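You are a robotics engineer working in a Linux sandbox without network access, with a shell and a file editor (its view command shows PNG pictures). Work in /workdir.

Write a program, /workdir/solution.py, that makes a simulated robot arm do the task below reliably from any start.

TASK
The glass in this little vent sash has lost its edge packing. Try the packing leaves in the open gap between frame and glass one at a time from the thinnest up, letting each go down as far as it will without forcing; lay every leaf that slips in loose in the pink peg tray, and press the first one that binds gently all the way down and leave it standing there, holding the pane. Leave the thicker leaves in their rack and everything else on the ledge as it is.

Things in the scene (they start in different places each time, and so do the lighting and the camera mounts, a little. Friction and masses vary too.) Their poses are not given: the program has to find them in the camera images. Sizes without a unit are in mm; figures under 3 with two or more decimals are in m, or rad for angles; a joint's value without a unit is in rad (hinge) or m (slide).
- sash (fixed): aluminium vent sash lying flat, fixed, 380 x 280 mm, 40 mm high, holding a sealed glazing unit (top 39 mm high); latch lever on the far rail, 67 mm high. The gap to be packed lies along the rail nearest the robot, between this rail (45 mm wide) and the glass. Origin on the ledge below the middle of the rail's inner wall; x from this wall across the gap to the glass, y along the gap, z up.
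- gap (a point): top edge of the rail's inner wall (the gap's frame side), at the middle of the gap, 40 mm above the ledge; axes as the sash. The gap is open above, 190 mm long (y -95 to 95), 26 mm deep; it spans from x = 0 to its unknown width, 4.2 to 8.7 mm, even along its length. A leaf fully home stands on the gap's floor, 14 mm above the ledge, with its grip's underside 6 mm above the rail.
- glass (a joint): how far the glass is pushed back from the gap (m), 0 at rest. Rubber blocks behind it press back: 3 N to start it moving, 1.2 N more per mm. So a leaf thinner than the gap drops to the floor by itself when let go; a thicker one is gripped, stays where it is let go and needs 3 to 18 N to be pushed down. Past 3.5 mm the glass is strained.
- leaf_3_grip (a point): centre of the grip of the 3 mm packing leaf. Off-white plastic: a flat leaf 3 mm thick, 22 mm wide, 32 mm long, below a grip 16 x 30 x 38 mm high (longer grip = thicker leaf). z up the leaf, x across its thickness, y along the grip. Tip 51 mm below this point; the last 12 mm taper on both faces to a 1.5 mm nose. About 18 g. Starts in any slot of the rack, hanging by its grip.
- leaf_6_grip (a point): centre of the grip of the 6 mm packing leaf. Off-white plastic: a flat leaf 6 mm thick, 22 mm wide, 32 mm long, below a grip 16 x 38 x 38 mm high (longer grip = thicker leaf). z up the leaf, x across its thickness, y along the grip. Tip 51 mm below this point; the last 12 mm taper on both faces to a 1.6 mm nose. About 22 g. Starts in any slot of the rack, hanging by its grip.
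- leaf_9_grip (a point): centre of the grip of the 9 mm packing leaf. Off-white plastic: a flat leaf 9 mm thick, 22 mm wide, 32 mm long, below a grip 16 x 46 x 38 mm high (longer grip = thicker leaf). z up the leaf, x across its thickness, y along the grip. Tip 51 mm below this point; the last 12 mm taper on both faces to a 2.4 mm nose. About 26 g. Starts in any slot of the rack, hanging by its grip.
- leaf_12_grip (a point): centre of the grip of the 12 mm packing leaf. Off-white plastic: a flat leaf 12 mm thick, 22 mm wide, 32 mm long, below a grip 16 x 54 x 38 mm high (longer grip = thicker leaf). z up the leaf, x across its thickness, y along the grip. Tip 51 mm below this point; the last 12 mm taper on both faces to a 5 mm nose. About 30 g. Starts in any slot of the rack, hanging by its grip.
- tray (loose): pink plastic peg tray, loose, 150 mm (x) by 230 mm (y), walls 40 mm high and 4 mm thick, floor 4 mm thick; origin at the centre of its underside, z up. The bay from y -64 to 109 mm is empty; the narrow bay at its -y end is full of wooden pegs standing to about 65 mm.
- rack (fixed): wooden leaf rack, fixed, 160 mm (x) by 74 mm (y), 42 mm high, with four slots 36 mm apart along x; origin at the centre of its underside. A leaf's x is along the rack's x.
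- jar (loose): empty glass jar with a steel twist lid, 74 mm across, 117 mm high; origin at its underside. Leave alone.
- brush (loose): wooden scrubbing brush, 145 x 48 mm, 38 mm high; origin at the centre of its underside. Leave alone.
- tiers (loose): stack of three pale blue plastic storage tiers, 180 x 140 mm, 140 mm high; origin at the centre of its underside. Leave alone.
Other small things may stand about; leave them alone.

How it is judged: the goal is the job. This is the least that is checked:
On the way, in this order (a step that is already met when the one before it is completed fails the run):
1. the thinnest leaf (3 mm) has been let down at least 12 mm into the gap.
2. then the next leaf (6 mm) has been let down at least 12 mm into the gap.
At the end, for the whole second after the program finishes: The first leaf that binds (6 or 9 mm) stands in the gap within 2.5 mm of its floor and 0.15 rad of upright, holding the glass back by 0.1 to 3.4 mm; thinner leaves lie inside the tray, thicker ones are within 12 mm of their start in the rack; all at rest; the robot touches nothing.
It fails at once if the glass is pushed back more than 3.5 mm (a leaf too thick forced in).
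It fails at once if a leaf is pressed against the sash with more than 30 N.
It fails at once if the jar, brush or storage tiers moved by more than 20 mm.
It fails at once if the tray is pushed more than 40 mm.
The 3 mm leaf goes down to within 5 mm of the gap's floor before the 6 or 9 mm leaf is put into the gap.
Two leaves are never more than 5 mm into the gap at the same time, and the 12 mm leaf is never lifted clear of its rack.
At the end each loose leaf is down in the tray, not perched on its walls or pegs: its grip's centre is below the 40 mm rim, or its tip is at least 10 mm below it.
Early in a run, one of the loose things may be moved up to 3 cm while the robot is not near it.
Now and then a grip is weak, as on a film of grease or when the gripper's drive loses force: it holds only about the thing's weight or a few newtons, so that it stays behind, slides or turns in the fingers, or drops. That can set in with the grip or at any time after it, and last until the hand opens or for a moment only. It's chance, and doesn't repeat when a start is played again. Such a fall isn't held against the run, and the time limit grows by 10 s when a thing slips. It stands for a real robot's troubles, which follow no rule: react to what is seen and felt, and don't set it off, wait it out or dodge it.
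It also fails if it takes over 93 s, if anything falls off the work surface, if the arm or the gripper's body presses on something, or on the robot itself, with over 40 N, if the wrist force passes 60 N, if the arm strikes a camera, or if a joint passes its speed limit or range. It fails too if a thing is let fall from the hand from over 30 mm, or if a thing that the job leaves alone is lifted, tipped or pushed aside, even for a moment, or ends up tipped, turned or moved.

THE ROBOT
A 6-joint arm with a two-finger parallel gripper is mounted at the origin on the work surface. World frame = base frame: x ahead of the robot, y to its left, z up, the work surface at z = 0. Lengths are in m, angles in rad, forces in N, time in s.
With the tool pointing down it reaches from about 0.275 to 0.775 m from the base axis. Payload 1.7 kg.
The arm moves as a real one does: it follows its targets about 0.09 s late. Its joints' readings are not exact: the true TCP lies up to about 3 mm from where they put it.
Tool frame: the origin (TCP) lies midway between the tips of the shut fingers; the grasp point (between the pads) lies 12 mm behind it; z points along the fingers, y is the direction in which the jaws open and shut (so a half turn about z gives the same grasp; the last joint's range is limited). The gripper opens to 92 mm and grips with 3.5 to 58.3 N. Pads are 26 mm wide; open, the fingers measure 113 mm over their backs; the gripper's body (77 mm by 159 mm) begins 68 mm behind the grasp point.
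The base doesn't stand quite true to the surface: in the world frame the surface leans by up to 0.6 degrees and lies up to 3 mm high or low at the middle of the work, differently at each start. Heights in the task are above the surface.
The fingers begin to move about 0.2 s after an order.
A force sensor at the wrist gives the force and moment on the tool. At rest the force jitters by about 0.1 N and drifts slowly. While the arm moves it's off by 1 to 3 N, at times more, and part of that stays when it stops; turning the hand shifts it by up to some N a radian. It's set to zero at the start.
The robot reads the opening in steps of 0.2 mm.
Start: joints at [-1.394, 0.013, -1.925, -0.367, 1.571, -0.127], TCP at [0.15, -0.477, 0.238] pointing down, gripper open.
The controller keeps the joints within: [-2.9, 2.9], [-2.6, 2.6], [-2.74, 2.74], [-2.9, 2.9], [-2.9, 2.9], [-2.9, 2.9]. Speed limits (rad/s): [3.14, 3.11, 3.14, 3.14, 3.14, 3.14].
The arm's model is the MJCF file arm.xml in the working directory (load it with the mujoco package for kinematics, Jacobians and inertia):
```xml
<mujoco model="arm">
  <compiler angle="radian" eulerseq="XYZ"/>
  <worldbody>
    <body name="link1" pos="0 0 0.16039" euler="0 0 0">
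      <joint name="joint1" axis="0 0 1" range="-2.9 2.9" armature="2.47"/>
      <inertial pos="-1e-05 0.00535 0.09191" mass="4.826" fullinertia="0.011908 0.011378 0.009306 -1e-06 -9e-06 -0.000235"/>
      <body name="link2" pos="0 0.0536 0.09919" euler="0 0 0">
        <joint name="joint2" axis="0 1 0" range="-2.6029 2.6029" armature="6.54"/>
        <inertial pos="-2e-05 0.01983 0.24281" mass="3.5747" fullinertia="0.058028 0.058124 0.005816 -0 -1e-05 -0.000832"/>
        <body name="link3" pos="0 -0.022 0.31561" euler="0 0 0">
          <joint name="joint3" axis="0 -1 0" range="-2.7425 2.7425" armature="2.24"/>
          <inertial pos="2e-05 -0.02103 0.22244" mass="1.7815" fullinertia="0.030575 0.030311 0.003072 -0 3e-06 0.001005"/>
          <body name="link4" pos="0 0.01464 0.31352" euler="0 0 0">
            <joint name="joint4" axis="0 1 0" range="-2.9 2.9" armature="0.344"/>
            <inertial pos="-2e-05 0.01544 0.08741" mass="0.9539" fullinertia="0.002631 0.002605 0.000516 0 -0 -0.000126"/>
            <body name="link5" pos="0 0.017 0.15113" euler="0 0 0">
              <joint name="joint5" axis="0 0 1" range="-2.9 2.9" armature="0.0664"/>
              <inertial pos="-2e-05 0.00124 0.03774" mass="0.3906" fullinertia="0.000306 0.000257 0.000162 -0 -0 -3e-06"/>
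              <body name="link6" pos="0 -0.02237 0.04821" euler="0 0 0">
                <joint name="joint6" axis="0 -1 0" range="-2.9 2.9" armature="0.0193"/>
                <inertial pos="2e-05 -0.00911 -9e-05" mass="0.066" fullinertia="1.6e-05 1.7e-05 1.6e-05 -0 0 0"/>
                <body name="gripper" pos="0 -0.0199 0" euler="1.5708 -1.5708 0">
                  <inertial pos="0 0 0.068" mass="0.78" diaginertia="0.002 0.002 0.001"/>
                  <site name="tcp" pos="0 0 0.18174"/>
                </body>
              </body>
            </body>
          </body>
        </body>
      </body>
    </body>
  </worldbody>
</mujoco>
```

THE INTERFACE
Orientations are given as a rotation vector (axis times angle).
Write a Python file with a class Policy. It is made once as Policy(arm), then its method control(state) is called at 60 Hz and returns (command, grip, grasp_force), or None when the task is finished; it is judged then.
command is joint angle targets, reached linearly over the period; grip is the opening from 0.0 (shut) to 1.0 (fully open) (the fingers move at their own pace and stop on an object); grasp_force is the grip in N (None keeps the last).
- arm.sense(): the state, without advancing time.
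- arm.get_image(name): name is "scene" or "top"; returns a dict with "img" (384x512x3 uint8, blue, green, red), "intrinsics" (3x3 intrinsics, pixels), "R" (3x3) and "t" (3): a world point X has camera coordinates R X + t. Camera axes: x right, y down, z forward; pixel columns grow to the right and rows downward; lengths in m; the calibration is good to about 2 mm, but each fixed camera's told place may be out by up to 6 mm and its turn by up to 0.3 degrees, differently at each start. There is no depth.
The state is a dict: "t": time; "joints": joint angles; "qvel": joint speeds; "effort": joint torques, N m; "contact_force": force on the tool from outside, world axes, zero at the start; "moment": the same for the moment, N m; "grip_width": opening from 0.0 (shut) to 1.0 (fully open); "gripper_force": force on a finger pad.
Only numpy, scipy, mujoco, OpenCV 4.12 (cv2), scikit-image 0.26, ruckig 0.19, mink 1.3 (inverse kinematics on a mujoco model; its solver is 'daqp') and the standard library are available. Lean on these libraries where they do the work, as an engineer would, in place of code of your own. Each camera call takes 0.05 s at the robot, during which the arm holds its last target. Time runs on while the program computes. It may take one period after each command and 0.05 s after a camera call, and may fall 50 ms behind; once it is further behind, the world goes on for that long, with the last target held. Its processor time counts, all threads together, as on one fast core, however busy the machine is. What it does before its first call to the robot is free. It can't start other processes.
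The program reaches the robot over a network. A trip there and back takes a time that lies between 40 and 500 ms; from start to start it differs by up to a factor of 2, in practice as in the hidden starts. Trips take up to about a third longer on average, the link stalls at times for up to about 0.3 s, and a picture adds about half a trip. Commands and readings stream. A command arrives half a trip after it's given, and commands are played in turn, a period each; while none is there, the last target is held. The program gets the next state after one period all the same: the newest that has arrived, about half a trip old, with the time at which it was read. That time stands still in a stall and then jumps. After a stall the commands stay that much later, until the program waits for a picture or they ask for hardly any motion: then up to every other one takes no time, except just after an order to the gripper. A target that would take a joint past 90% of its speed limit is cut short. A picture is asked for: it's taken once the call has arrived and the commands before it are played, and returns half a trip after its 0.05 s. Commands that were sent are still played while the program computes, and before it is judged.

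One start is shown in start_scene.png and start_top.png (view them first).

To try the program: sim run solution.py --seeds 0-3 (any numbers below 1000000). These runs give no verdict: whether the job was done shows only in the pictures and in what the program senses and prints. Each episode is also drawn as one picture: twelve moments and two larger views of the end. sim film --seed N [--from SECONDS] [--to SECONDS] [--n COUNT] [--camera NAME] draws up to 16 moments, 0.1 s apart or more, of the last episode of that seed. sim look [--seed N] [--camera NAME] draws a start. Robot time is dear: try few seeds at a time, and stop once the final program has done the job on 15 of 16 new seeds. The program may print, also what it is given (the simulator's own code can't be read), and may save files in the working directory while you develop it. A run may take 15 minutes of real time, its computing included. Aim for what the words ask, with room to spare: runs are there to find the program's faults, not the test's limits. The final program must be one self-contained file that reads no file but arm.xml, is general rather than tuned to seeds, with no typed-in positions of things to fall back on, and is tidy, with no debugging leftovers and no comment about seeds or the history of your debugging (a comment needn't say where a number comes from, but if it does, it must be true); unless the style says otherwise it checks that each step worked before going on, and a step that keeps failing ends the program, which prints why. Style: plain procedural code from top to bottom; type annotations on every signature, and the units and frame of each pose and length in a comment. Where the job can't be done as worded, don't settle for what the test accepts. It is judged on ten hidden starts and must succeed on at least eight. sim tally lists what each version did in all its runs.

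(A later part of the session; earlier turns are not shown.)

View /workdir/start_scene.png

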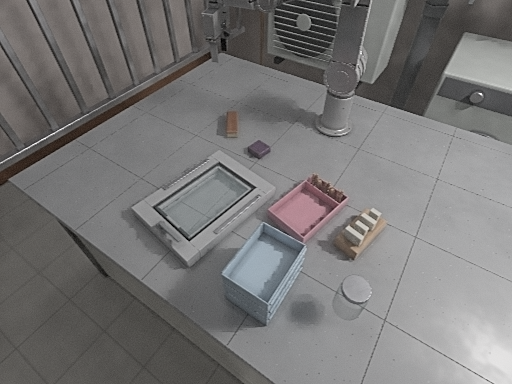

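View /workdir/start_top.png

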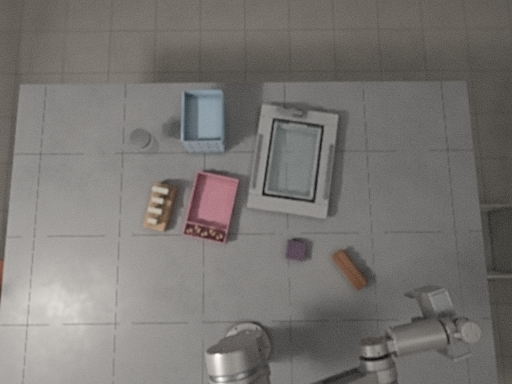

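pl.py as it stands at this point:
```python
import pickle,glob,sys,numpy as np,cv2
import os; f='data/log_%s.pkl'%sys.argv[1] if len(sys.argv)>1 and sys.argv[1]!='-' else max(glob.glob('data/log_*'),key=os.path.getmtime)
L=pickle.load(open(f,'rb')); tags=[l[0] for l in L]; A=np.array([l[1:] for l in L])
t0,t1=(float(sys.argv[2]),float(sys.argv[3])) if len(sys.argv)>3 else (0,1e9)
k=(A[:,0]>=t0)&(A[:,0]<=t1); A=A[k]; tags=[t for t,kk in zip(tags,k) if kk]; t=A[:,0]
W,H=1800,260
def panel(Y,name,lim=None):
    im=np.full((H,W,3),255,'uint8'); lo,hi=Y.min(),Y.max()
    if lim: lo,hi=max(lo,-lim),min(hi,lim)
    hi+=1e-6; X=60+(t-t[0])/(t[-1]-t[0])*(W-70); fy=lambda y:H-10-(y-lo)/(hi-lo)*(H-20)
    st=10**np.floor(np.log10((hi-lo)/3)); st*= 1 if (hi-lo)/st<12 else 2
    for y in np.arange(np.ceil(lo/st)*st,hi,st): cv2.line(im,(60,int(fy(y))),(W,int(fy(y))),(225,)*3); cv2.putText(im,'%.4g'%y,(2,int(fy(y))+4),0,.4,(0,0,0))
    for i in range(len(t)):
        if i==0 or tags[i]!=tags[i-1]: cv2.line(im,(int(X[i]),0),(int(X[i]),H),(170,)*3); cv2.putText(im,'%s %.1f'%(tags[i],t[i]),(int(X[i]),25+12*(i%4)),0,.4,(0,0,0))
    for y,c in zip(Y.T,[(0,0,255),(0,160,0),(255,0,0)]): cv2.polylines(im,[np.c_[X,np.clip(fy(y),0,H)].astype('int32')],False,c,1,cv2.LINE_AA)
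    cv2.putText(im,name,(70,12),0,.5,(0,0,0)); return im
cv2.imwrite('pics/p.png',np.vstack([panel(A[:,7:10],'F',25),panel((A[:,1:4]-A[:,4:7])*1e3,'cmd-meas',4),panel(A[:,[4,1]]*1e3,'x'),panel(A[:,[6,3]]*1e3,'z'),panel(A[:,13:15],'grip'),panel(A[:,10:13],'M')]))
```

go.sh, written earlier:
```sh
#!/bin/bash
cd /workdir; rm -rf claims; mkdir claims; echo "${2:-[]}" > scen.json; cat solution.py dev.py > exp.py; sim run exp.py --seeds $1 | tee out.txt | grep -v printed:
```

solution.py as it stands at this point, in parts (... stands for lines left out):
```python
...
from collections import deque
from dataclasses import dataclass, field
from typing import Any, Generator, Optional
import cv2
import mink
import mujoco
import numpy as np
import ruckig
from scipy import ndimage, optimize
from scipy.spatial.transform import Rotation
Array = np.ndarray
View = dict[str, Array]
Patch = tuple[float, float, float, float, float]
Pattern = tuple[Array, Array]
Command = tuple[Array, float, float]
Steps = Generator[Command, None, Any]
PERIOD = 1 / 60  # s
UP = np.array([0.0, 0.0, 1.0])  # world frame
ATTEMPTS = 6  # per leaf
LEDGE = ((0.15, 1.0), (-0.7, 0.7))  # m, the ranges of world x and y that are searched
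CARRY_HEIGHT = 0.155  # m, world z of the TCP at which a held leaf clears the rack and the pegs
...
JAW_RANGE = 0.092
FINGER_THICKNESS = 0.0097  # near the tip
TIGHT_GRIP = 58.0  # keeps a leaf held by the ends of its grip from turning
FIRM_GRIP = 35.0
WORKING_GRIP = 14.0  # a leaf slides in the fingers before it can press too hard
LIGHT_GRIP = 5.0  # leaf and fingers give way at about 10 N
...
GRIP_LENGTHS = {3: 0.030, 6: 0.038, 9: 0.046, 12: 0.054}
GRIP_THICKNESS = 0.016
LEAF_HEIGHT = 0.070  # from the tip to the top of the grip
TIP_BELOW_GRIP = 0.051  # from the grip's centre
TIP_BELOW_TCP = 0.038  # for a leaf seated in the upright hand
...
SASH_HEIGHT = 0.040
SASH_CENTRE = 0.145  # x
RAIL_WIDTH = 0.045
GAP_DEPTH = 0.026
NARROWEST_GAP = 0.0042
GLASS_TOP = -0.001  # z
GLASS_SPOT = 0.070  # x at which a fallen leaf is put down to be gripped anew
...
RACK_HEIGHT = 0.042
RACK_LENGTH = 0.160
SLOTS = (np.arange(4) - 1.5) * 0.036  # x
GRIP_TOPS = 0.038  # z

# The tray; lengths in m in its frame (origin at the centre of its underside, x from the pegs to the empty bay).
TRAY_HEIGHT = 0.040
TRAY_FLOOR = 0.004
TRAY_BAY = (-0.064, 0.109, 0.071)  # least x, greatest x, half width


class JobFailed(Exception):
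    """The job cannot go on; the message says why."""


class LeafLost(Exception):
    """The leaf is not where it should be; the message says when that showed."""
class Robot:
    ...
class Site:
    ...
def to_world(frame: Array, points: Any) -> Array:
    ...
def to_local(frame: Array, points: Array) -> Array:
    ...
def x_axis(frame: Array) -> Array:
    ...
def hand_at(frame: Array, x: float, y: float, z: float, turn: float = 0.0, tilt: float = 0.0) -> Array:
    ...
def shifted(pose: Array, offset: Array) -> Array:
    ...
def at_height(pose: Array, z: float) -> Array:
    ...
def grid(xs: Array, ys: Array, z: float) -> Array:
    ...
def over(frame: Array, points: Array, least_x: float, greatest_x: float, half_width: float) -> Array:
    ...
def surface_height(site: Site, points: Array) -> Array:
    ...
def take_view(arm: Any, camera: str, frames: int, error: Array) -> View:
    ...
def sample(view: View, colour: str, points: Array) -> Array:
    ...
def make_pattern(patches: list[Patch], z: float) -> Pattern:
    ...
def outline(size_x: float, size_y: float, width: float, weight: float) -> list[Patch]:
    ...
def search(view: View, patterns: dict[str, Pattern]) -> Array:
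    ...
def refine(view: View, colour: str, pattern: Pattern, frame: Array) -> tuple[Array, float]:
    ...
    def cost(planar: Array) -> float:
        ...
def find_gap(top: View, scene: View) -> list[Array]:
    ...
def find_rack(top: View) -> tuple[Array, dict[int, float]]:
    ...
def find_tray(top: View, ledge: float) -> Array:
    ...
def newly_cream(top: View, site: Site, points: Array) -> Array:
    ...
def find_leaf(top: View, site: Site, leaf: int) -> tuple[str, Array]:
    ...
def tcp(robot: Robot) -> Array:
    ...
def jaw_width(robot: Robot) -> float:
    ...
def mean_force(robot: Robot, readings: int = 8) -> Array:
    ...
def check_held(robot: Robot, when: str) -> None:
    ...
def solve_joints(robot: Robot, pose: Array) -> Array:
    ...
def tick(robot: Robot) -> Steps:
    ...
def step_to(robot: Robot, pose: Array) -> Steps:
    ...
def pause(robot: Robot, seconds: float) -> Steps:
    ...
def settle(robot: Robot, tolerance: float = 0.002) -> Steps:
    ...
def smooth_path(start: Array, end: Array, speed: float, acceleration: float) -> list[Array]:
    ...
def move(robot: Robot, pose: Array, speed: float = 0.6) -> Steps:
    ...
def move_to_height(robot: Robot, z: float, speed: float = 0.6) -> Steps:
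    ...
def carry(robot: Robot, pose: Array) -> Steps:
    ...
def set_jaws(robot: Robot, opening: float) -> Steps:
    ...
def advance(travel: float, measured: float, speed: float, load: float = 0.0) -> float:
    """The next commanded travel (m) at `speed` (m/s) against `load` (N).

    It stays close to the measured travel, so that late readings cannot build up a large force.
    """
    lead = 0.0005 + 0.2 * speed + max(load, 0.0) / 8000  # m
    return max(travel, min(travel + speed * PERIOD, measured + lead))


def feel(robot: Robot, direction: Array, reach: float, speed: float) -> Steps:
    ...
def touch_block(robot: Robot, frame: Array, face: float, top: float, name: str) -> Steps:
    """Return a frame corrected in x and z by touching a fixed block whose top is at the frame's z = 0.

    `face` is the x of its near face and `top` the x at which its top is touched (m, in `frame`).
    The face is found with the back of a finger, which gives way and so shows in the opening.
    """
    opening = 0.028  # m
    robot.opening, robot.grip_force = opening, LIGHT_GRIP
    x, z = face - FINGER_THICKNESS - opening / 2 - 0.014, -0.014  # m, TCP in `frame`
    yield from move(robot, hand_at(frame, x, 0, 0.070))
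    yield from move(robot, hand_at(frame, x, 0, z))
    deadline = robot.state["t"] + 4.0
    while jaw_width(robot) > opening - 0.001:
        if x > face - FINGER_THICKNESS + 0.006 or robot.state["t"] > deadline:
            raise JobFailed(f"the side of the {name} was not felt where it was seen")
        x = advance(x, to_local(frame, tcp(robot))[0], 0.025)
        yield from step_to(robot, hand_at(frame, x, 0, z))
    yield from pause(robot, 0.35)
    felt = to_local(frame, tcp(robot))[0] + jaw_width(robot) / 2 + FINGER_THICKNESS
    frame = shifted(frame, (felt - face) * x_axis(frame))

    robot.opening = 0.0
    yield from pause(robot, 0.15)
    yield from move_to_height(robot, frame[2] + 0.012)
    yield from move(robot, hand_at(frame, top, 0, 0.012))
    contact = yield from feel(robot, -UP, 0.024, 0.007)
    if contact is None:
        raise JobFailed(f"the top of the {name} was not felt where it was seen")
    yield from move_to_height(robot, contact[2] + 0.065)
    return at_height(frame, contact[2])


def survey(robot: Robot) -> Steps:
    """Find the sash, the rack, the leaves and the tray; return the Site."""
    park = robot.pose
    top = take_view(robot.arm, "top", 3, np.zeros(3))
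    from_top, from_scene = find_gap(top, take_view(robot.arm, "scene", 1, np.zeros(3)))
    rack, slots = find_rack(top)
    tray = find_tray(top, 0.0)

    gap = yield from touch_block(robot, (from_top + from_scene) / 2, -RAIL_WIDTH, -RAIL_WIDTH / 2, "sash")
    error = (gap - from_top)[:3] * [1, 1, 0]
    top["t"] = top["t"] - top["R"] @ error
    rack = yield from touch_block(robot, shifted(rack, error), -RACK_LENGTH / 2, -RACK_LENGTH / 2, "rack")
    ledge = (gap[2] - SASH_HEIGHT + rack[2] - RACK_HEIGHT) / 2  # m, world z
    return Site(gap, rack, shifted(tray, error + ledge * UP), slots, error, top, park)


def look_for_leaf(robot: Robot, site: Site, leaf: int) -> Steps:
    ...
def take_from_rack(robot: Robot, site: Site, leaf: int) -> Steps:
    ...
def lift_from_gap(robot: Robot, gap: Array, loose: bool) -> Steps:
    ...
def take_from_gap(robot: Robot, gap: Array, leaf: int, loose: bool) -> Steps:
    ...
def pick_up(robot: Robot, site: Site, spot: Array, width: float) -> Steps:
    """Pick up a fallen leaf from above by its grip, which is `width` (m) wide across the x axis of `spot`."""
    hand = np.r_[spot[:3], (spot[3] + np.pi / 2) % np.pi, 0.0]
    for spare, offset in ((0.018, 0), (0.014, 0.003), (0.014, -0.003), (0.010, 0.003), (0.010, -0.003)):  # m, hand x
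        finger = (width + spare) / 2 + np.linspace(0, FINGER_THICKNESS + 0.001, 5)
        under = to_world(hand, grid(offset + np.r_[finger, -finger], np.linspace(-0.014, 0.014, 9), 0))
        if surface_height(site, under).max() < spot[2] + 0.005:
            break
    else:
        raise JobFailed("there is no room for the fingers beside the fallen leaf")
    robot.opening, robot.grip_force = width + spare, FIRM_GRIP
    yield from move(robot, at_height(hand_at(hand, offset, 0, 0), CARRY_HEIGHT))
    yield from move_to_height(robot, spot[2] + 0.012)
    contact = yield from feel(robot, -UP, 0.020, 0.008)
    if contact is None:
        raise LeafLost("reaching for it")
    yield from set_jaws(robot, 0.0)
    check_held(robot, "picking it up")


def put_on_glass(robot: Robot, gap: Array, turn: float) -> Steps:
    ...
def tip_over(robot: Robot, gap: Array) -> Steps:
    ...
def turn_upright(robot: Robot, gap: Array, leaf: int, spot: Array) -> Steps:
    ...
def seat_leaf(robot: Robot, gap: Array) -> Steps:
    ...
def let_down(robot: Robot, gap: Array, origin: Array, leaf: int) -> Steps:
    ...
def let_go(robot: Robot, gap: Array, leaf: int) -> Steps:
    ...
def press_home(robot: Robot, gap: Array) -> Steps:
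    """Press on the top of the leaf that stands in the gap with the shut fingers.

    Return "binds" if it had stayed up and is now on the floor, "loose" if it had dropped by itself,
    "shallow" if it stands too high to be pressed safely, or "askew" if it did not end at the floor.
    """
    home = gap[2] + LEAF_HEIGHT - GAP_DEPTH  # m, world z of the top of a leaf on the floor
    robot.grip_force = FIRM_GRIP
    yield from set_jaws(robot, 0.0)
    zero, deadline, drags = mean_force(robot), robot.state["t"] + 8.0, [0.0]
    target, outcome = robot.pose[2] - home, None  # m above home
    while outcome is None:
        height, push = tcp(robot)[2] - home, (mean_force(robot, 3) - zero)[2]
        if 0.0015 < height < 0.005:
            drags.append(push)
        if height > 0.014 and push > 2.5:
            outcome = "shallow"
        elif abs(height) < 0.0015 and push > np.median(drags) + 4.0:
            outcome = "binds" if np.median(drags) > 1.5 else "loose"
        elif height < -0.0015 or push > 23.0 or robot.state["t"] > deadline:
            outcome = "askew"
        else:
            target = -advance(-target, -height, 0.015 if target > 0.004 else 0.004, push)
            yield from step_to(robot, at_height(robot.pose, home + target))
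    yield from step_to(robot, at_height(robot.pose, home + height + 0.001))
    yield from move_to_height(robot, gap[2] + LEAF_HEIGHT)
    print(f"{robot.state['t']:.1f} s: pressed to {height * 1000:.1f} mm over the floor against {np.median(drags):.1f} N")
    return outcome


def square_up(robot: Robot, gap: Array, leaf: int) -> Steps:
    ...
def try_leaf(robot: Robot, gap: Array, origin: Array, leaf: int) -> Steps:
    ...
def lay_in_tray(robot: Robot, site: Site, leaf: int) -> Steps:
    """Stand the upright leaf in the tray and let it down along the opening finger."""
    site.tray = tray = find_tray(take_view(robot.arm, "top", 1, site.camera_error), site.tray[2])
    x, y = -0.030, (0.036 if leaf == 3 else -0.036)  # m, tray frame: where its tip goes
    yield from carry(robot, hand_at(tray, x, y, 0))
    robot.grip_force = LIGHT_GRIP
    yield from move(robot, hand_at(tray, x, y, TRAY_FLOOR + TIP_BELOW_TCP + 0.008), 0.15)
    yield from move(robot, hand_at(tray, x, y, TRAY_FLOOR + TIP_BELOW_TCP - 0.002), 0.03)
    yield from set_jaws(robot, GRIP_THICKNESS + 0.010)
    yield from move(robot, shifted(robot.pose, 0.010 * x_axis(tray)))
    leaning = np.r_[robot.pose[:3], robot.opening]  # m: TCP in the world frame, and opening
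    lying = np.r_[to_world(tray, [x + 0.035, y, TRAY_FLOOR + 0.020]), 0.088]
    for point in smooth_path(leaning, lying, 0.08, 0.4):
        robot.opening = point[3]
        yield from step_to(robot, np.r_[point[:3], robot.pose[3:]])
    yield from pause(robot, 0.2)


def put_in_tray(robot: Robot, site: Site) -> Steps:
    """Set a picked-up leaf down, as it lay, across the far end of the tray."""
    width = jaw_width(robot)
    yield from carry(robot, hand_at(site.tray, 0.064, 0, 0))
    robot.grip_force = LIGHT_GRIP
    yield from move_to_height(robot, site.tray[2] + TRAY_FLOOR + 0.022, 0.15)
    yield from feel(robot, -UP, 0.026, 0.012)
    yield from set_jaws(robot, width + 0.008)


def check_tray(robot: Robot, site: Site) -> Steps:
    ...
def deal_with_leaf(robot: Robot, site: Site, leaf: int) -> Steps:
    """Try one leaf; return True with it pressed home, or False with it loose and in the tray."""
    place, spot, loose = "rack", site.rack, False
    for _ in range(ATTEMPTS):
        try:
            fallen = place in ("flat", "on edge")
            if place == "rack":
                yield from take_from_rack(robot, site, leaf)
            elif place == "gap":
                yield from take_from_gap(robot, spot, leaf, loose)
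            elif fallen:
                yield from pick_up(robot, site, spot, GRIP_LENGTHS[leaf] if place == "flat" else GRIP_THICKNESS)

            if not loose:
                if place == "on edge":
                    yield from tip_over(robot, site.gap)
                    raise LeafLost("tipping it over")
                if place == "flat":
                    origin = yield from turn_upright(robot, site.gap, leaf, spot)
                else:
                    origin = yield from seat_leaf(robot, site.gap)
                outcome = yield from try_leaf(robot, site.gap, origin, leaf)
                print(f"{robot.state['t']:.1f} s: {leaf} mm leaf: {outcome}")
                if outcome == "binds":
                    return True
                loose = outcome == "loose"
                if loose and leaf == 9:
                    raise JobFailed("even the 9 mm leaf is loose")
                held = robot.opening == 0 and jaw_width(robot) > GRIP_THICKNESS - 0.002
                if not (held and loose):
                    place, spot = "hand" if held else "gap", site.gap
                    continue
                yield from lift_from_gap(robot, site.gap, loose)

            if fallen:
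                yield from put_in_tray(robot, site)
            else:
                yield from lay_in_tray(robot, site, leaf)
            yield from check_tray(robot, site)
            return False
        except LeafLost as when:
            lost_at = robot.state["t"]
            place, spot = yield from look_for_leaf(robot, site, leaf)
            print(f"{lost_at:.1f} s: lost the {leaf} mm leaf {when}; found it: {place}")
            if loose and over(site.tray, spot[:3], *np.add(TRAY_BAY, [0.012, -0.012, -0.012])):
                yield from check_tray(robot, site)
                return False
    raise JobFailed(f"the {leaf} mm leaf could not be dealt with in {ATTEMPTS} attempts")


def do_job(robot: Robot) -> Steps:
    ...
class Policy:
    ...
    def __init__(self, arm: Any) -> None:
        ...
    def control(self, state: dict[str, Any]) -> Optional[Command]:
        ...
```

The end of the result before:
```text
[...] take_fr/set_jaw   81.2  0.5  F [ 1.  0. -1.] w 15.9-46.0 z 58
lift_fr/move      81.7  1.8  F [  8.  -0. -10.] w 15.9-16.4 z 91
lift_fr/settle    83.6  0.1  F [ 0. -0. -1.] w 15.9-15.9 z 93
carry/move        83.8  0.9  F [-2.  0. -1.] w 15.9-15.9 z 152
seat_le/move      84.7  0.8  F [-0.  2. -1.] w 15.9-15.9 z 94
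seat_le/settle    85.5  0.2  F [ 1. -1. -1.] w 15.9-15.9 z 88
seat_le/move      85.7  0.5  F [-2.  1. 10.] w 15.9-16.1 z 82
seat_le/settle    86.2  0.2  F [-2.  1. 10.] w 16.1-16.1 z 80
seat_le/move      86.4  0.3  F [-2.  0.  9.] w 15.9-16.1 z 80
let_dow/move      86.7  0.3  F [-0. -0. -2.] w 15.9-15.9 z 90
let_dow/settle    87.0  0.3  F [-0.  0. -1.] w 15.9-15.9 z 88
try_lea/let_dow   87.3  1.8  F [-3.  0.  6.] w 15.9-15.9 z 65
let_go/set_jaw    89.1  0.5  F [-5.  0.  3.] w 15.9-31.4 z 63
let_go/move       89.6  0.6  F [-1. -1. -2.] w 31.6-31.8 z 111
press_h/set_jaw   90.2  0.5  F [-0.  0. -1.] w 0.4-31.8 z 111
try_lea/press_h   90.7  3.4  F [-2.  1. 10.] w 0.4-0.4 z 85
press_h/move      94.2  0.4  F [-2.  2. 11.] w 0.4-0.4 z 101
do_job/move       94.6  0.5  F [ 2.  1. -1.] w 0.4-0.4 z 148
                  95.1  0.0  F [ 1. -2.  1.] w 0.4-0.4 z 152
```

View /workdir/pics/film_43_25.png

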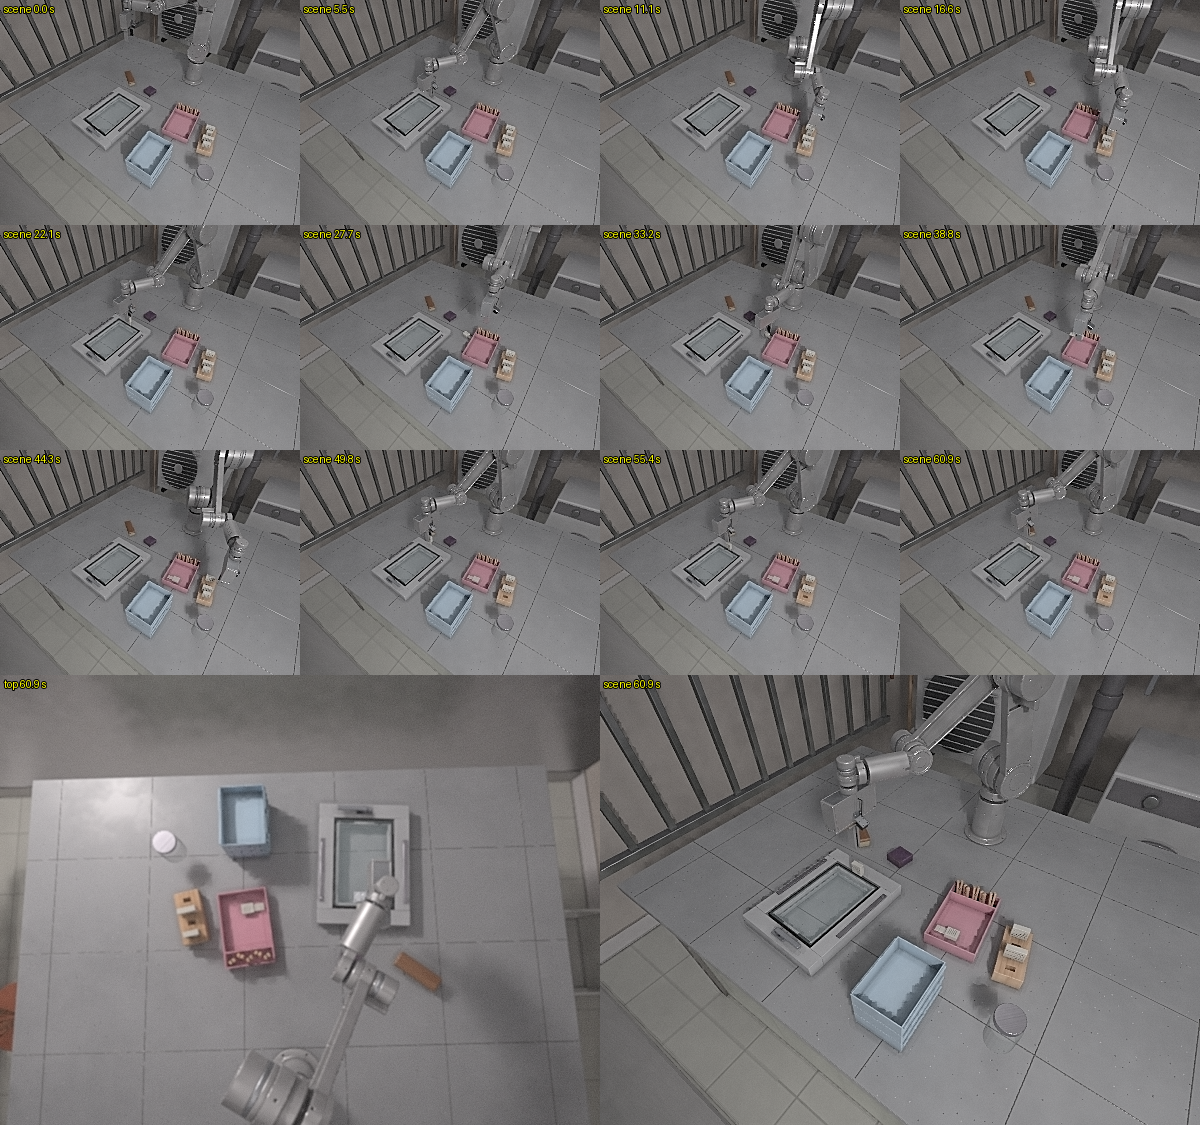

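```bash
cd /workdir; python3 - <<'E'
import pickle,numpy as np
np.set_printoptions(precision=2,suppress=True,linewidth=200)
for i,a,b in((61491684,34.5,35.4),(91976615,7.75,8.4),(24306017,66,66.05)):
  for l in pickle.load(open('data/log_%d.pkl'%i,'rb')):
    if a<l[1]<b: A=np.array(l[1:]); print(l[0],'%.3f'%A[0],A[1:4]*1e3,A[4:7]*1e3,A[7:10],A[13].round(1))
  print()
E
```

```text
pick_up/feel 34.508 [397.11   2.65   4.35] [397.11   2.65   5.85] [0.88 0.24 0.45] 48.0
pick_up/feel 34.525 [397.11   2.65   4.21] [397.11   2.65   5.73] [1.04 0.29 0.32] 48.0
pick_up/feel 34.542 [397.11   2.65   4.08] [397.11   2.64   5.59] [1.12 0.52 0.45] 48.0
pick_up/feel 34.558 [397.11   2.65   3.95] [397.13   2.65   5.47] [0.87 0.42 0.54] 48.0
pick_up/feel 34.575 [397.11   2.65   3.81] [397.09   2.62   5.32] [0.79 0.31 0.39] 48.0
pick_up/feel 34.592 [397.11   2.65   3.68] [397.1    2.65   5.17] [0.76 0.46 0.39] 48.0
pick_up/feel 34.608 [397.11   2.65   3.55] [397.11   2.65   5.05] [1.03 0.46 0.24] 48.0
pick_up/feel 34.625 [397.11   2.65   3.41] [397.1    2.64   4.92] [0.88 0.48 0.22] 48.0
pick_up/feel 34.642 [397.11   2.65   3.28] [397.12   2.65   4.8 ] [1.09 0.39 0.32] 48.0
pick_up/feel 34.658 [397.11   2.65   3.15] [397.1    2.64   4.65] [1.19 0.16 0.49] 48.0
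pick_up/feel 34.675 [397.11   2.65   3.01] [397.1    2.65   4.52] [1.23 0.21 0.64] 48.0
pick_up/feel 34.692 [397.11   2.65   2.88] [397.1    2.64   4.38] [1.05 0.47 0.69] 48.0
pick_up/feel 34.708 [397.11   2.65   2.75] [397.14   2.64   4.27] [0.82 0.42 0.59] 48.0
pick_up/feel 34.725 [397.11   2.65   2.61] [397.12   2.65   4.13] [0.91 0.24 0.7 ] 48.0
pick_up/feel 34.742 [397.11   2.65   2.48] [397.11   2.64   3.99] [0.91 0.48 0.62] 48.0
pick_up/feel 34.758 [397.11   2.65   2.35] [397.09   2.65   3.84] [0.83 0.28 0.62] 48.0
pick_up/feel 34.775 [397.11   2.65   2.21] [397.1    2.63   3.73] [0.9  0.57 0.45] 48.0
pick_up/feel 34.792 [397.11   2.65   2.08] [397.1    2.65   3.58] [0.86 0.36 0.54] 48.0
pick_up/feel 34.808 [397.11   2.65   1.95] [397.1    2.66   3.45] [0.97 0.35 0.45] 48.0
pick_up/feel 34.825 [397.11   2.65   1.81] [397.12   2.64   3.33] [1.05 0.31 0.54] 48.0
pick_up/feel 34.833 [397.11   2.65   1.68] [397.11   2.64   3.26] [1.08 0.24 0.67] 48.0
pick_up/feel 34.858 [397.11   2.65   1.55] [397.11   2.66   3.06] [1.03 0.26 0.75] 48.0
pick_up/feel 34.875 [397.11   2.65   1.41] [397.09   2.65   2.91] [0.92 0.31 0.69] 48.0
pick_up/feel 34.892 [397.11   2.65   1.28] [397.1    2.64   2.79] [1.02 0.3  0.63] 48.0
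pick_up/feel 34.900 [397.11   2.65   1.15] [397.12   2.65   2.74] [0.86 0.38 0.46] 48.0
pick_up/feel 34.925 [397.11   2.65   1.01] [397.12   2.64   2.54] [0.94 0.4  0.86] 48.0
pick_up/feel 34.942 [397.11   2.65   4.47] [397.17   2.64   2.47] [-5.1   1.1  11.98] 48.0
pick_up/set_jaw 34.958 [397.11   2.65   4.47] [397.22   2.62   2.45] [-12.72   1.76  22.85] 48.0
pick_up/set_jaw 34.975 [397.11   2.65   4.47] [397.25   2.62   2.42] [-19.29   2.18  29.79] 48.2
pick_up/set_jaw 34.992 [397.11   2.65   4.47] [397.29   2.63   2.4 ] [-23.63   1.32  35.84] 48.2
pick_up/set_jaw 35.008 [397.11   2.65   4.47] [397.35   2.63   2.41] [-27.23   0.77  40.78] 48.2
pick_up/set_jaw 35.025 [397.11   2.65   4.47] [397.37   2.62   2.41] [-28.98   0.89  43.86] 48.2
pick_up/set_jaw 35.042 [397.11   2.65   4.47] [397.39   2.61   2.41] [-30.09   1.14  45.93] 48.2
pick_up/set_jaw 35.058 [397.11   2.65   4.47] [397.39   2.62   2.4 ] [-30.87   1.26  48.06] 48.2
pick_up/set_jaw 35.075 [397.11   2.65   4.47] [397.39   2.62   2.43] [-26.94   0.56  43.97] 48.2
pick_up/set_jaw 35.092 [397.11   2.65   4.47] [397.34   2.62   2.48] [-18.95  -0.04  28.85] 48.2
pick_up/set_jaw 35.108 [397.11   2.65   4.47] [397.28   2.64   2.56] [-6.37 -1.36  9.76] 48.2
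pick_up/set_jaw 35.117 [397.11   2.65   4.47] [397.22   2.66   2.58] [-0.71 -1.63  3.18] 48.2
pick_up/set_jaw 35.142 [397.11   2.65   4.47] [396.94   2.79   2.63] [ 0.73  0.49 -0.17] 48.2
pick_up/set_jaw 35.150 [397.11   2.65   4.47] [396.89   2.82   2.68] [ 1.02  0.35 -0.19] 48.0
pick_up/set_jaw 35.175 [397.11   2.65   4.47] [396.84   2.83   2.89] [ 0.75  0.46 -0.11] 48.0
pick_up/set_jaw 35.192 [397.11   2.65   4.47] [396.86   2.82   3.04] [0.77 0.62 0.31] 48.0
pick_up/set_jaw 35.208 [397.11   2.65   4.47] [396.91   2.81   3.19] [0.71 0.41 0.09] 48.0
pick_up/set_jaw 35.225 [397.11   2.65   4.47] [397.     2.81   3.33] [0.92 0.39 0.22] 48.0
pick_up/set_jaw 35.242 [397.11   2.65   4.47] [397.01   2.8    3.4 ] [0.94 0.37 0.06] 48.0
pick_up/set_jaw 35.258 [397.11   2.65   4.47] [397.     2.82   3.42] [ 1.1   0.27 -0.06] 47.6
pick_up/set_jaw 35.275 [397.11   2.65   4.47] [396.96   2.8    3.42] [1.04 0.03 0.1 ] 46.0
pick_up/set_jaw 35.292 [397.11   2.65   4.47] [396.9    2.81   3.38] [ 1.11  0.29 -0.02] 43.6
pick_up/set_jaw 35.308 [397.11   2.65   4.47] [396.87   2.82   3.36] [ 0.8   0.35 -0.04] 40.6
pick_up/set_jaw 35.325 [397.11   2.65   4.47] [396.84   2.82   3.36] [ 0.89  0.26 -0.05] 37.1
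pick_up/set_jaw 35.342 [397.11   2.65   4.47] [396.83   2.82   3.38] [ 0.88  0.22 -0.05] 33.4
pick_up/set_jaw 35.350 [397.11   2.65   4.47] [396.8    2.84   3.37] [ 1.04  0.26 -0.  ] 31.4
pick_up/set_jaw 35.375 [397.11   2.65   4.47] [396.82   2.83   3.44] [ 0.97  0.47 -0.13] 29.9
pick_up/set_jaw 35.392 [397.11   2.65   4.47] [396.8    2.82   3.46] [1.16 0.43 0.14] 29.9

touch_b/feel 7.767 [ 478.9  -202.26   40.94] [ 479.08 -202.05   42.84] [-0.5   0.55  0.27] 0.4
touch_b/feel 7.783 [ 478.9  -202.26   40.82] [ 479.11 -202.06   42.72] [-0.52  0.62  0.26] 0.4
touch_b/feel 7.800 [ 478.9  -202.26   40.71] [ 479.11 -202.05   42.6 ] [-0.46  0.78  0.21] 0.4
touch_b/feel 7.817 [ 478.9  -202.26   40.59] [ 479.07 -202.03   42.43] [-0.66  0.78  0.47] 0.4
touch_b/feel 7.842 [ 478.9  -202.26   40.47] [ 479.08 -202.03   42.24] [-0.41  0.8   0.29] 0.4
touch_b/feel 7.850 [ 478.9  -202.26   40.36] [ 479.07 -202.03   42.15] [-0.5   0.35  0.15] 0.4
touch_b/feel 7.867 [ 478.9  -202.26   40.24] [ 479.07 -202.03   42.03] [-0.61  0.43  0.29] 0.4
touch_b/feel 7.883 [ 478.9  -202.26   40.12] [ 479.04 -202.04   41.89] [-0.45  0.31  0.41] 0.4
touch_b/feel 7.900 [ 478.9  -202.26   40.01] [ 479.07 -202.03   41.78] [-0.33  0.33  0.38] 0.4
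touch_b/feel 7.917 [ 478.9  -202.26   39.89] [ 479.05 -202.04   41.66] [-0.41  0.55  0.38] 0.4
touch_b/feel 7.933 [ 478.9  -202.26   39.77] [ 479.06 -202.02   41.52] [-0.54  0.42  0.27] 0.4
touch_b/feel 7.958 [ 478.9  -202.26   39.66] [ 479.06 -202.03   41.34] [-0.51  0.71  0.31] 0.4
touch_b/feel 7.967 [ 478.9  -202.26   39.54] [ 479.07 -202.04   41.3 ] [-0.57  0.73  0.33] 0.4
touch_b/feel 7.983 [ 478.9  -202.26   39.42] [ 479.06 -202.03   41.16] [-0.43  0.72  0.32] 0.4
touch_b/feel 8.000 [ 478.9  -202.26   39.31] [ 479.06 -202.03   41.05] [-0.68  0.61  0.37] 0.4
touch_b/feel 8.017 [ 478.9  -202.26   39.19] [ 479.07 -202.03   40.94] [-0.52  0.59  0.49] 0.4
touch_b/feel 8.033 [ 478.9  -202.26   39.07] [ 479.07 -202.05   40.83] [-0.65  0.52  0.36] 0.4
touch_b/feel 8.050 [ 478.9  -202.26   38.96] [ 479.02 -202.02   40.67] [-0.51  0.67  0.61] 0.4
touch_b/feel 8.067 [ 478.9  -202.26   42.64] [ 479.09 -202.03   40.64] [-2.77  1.84  4.71] 0.4
touch_b/move 8.083 [ 478.9  -202.26   42.65] [ 479.11 -202.05   40.61] [-8.05  4.47 10.76] 0.4
touch_b/move 8.100 [ 478.9  -202.26   42.72] [ 479.12 -202.06   40.57] [-11.22   5.96  14.81] 0.4
touch_b/move 8.108 [ 478.9  -202.26   42.89] [ 479.14 -202.07   40.57] [-12.17   6.49  16.13] 0.4
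touch_b/move 8.125 [ 478.9  -202.26   43.24] [ 479.15 -202.08   40.57] [-12.16   6.57  16.69] 0.4
touch_b/move 8.150 [ 478.9  -202.26   43.8 ] [ 479.14 -202.09   40.56] [-12.93   7.04  17.25] 0.4
touch_b/move 8.167 [ 478.9  -202.26   44.64] [ 479.16 -202.1    40.57] [-13.61   7.39  18.23] 0.4
touch_b/move 8.183 [ 478.9  -202.26   45.81] [ 479.14 -202.07   40.53] [-15.     8.1   19.87] 0.4
touch_b/move 8.200 [ 478.9  -202.26   47.31] [ 479.16 -202.09   40.53] [-16.8    8.85  22.27] 0.4
touch_b/move 8.217 [ 478.9  -202.26   49.14] [ 479.16 -202.11   40.51] [-18.5    9.99  24.79] 0.4
touch_b/move 8.233 [ 478.9  -202.26   51.31] [ 479.16 -202.08   40.48] [-20.38  11.02  27.25] 0.4
touch_b/move 8.250 [ 478.9  -202.26   53.81] [ 479.18 -202.1    40.52] [-19.62  10.95  27.66] 0.4
touch_b/move 8.267 [ 478.9  -202.26   56.64] [ 479.15 -202.09   40.5 ] [-17.86   9.9   25.36] 0.4
touch_b/move 8.283 [ 478.9  -202.26   59.74] [ 479.15 -202.08   40.55] [-11.85   6.78  16.12] 0.4
touch_b/move 8.300 [ 478.9  -202.26   63.08] [ 479.08 -202.05   40.62] [-2.01  1.68  5.9 ] 0.4
touch_b/move 8.317 [ 478.9  -202.26   66.58] [ 478.94 -201.99   40.67] [ 0.9  -0.07  1.8 ] 0.4
touch_b/move 8.333 [ 478.9  -202.26   70.2 ] [ 478.74 -201.84   40.68] [0.42 0.26 0.31] 0.4
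touch_b/move 8.350 [ 478.9  -202.26   73.88] [ 478.5  -201.72   40.74] [-0.14  0.21 -0.31] 0.4
touch_b/move 8.367 [ 478.9  -202.26   77.56] [ 478.22 -201.58   40.83] [-0.11 -0.04 -0.78] 0.4
touch_b/move 8.375 [ 478.9  -202.26   81.2 ] [ 478.04 -201.45   40.89] [-0.57  0.07 -0.59] 0.4

try_lea/press_h 66.008 [ 503.03 -180.72   86.34] [ 505.2  -181.61   89.29] [-2.    2.84 12.51] 0.4
try_lea/press_h 66.025 [ 503.03 -180.72   86.34] [ 505.2  -181.58   89.29] [-1.99  2.74 12.41] 0.4
try_lea/press_h 66.042 [ 503.03 -180.72   86.34] [ 505.2  -181.61   89.31] [-1.96  2.84 12.44] 0.4
```

```bash
cd /workdir; python3 - <<'E'
s=open('solution.py').read()
def R(a,b):
    global s
    assert s.count(a)==1,a
    s=s.replace(a,b)
R("/ 8000  # m","/ 4000  # m; the arm gives by about 1 mm under 4 N")
R("feel(robot, -UP, 0.024, 0.007)","feel(robot, -UP, 0.022, 0.005)")
R('''frame[2] + 0.012)
    yield from move(robot, hand_at(frame, top, 0, 0.012))''','''frame[2] + 0.011)
    yield from move(robot, hand_at(frame, top, 0, 0.011))''')
R('''    rack = yield from touch_block(robot, shifted(rack, error), -RACK''','''    rack = shifted(rack, error + (gap[2] - SASH_HEIGHT) * UP)
    rack = yield from touch_block(robot, rack, -RACK''')
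R('''spot[2] + 0.012)
    contact = yield from feel(robot, -UP, 0.020, 0.008)
    if contact is None:
        raise LeafLost("reaching for it")
''','''spot[2] + 0.016, 0.25)
    yield from feel(robot, -UP, 0.009, 0.007)
''')
R('''    target, outcome = robot.pose[2] - home, None  # m above home
    while outcome is None:
        height, push = tcp(robot)[2] - home, (mean_force(robot, 3) - zero)[2]
''','''    line, target, outcome = robot.pose[:3], robot.pose[2] - home, None  # m: world frame, and above home
    while outcome is None:
        position = tcp(robot)
        height, push = position[2] - home, (mean_force(robot, 3) - zero)[2]
''')
R('''            yield from step_to(robot, at_height(robot.pose, home + target))
    yield from step_to(robot, at_height(robot.pose, home + height + 0.001))
''','''            back_to_line = 2.5 * PERIOD * (line - position)  # the load bends the arm, which would tilt the leaf
            yield from step_to(robot, at_height(shifted(robot.pose, back_to_line), home + target))
    yield from step_to(robot, np.r_[position + 0.001 * UP, robot.pose[3:]])
''')
R('''    x, y = -0.030, (0.036 if leaf == 3 else -0.036)  # m, tray frame: where its tip goes''','''    x, y = -0.030, TRAY_PLACES[leaf]  # m, tray frame: where its tip goes''')
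R('''TRAY_BAY = (-0.064, 0.109, 0.071)  # least x, greatest x, half width
''','''TRAY_BAY = (-0.064, 0.109, 0.071)  # least x, greatest x, half width
TRAY_PLACES = {3: 0.032, 6: -0.032}  # y at which each loose leaf is laid
''')
R('''def put_in_tray(robot: Robot, site: Site) -> Steps:
    """Set a picked-up leaf down, as it lay, across the far end of the tray."""''','''def put_in_tray(robot: Robot, site: Site, leaf: int) -> Steps:
    """Set a picked-up leaf down in the tray as it lay."""''')
R("hand_at(site.tray, 0.064, 0, 0))","hand_at(site.tray, 0.022, TRAY_PLACES[leaf], 0, np.pi / 2))")
R('''TRAY_FLOOR + 0.022, 0.15)
    yield from feel(robot, -UP, 0.026, 0.012)''','''TRAY_FLOOR + 0.018, 0.15)
    yield from feel(robot, -UP, 0.014, 0.010)''')
R("put_in_tray(robot, site)\n","put_in_tray(robot, site, leaf)\n")
open('solution.py','w').write(s)
E
./go.sh 28-31 '[{"turn":0.3,"leaves":[3],"leaf":3,"in":["seat_leaf","settle"],"tick":14,"open":0.06},{"leaf":6,"in":["seat_leaf","carry"],"tick":24},{"leaf":3,"in":["lay_in_tray","carry"],"tick":62},{}]'; python3 pl.py $(grep -oP 'log \K\d+(?= \{\})' out.txt) 36 70
```

View /workdir/pics/p.png

```text
seed 28: ran (50.53 s, 0.95 s of it while the program computed)
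  peaks (forces smoothed over 0.04 s; joint_speed as a share of its limit): {'wrist_N': 15.51, 'joint_speed': 0.81}
    log 83046016 {}
    25.5 s: 3 mm leaf: loose
    area 487
    48.6 s: pressed to -0.1 mm over the floor against 6.7 N
    48.6 s: 6 mm leaf: binds
    done: the 6 mm leaf holds the pane
seed 29: ran (39.88 s, 1.18 s of it while the program computed)
  peaks (forces smoothed over 0.04 s; joint_speed as a share of its limit): {'wrist_N': 16.28, 'joint_speed': 0.71}
    log 28473577 {'leaf': 3, 'in': ['lay_in_tray', 'carry'], 'tick': 62}
    26.5 s: 3 mm leaf: loose
    INJECT 28.8917
    area 0
    34.9 s: lost the 3 mm leaf looking into the tray; found it: on edge
    stopped: there is no room for the fingers beside the fallen leaf
seed 30: ran (34.09 s, 0.94 s of it while the program computed)
  peaks (forces smoothed over 0.04 s; joint_speed as a share of its limit): {'wrist_N': 17.25, 'joint_speed': 0.63}
    log 47599116 {'turn': 0.3, 'leaves': [3], 'leaf': 3, 'in': ['seat_leaf', 'settle'], 'tick': 14, 'open': 0.06}
    INJECT 22.275
    28.1 s: 3 mm leaf: slipped
    stopped: the 3 mm leaf cannot be found
seed 31: ran (92.89 s, 1.53 s of it while the program computed)
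  peaks (forces smoothed over 0.04 s; joint_speed as a share of its limit): {'wrist_N': 27.49, 'joint_speed': 0.63}
    log 87924177 {'leaf': 6, 'in': ['seat_leaf', 'carry'], 'tick': 24}
    25.5 s: 3 mm leaf: loose
    area 375
    INJECT 37.4583
    38.6 s: lost the 6 mm leaf on the way; found it: flat
    66.7 s: 6 mm leaf: loose
    area 417
    91.0 s: pressed to 0.2 mm over the floor against 5.0 N
    91.0 s: 9 mm leaf: binds
    done: the 9 mm leaf holds the pane
seed 28 drawn, picture: /workdir/pics/film_47_28.png
seed 29 drawn, picture: /workdir/pics/film_47_29.png
seed 30 drawn, picture: /workdir/pics/film_47_30.png
seed 31 drawn, picture: /workdir/pics/film_47_31.png
4 run
```

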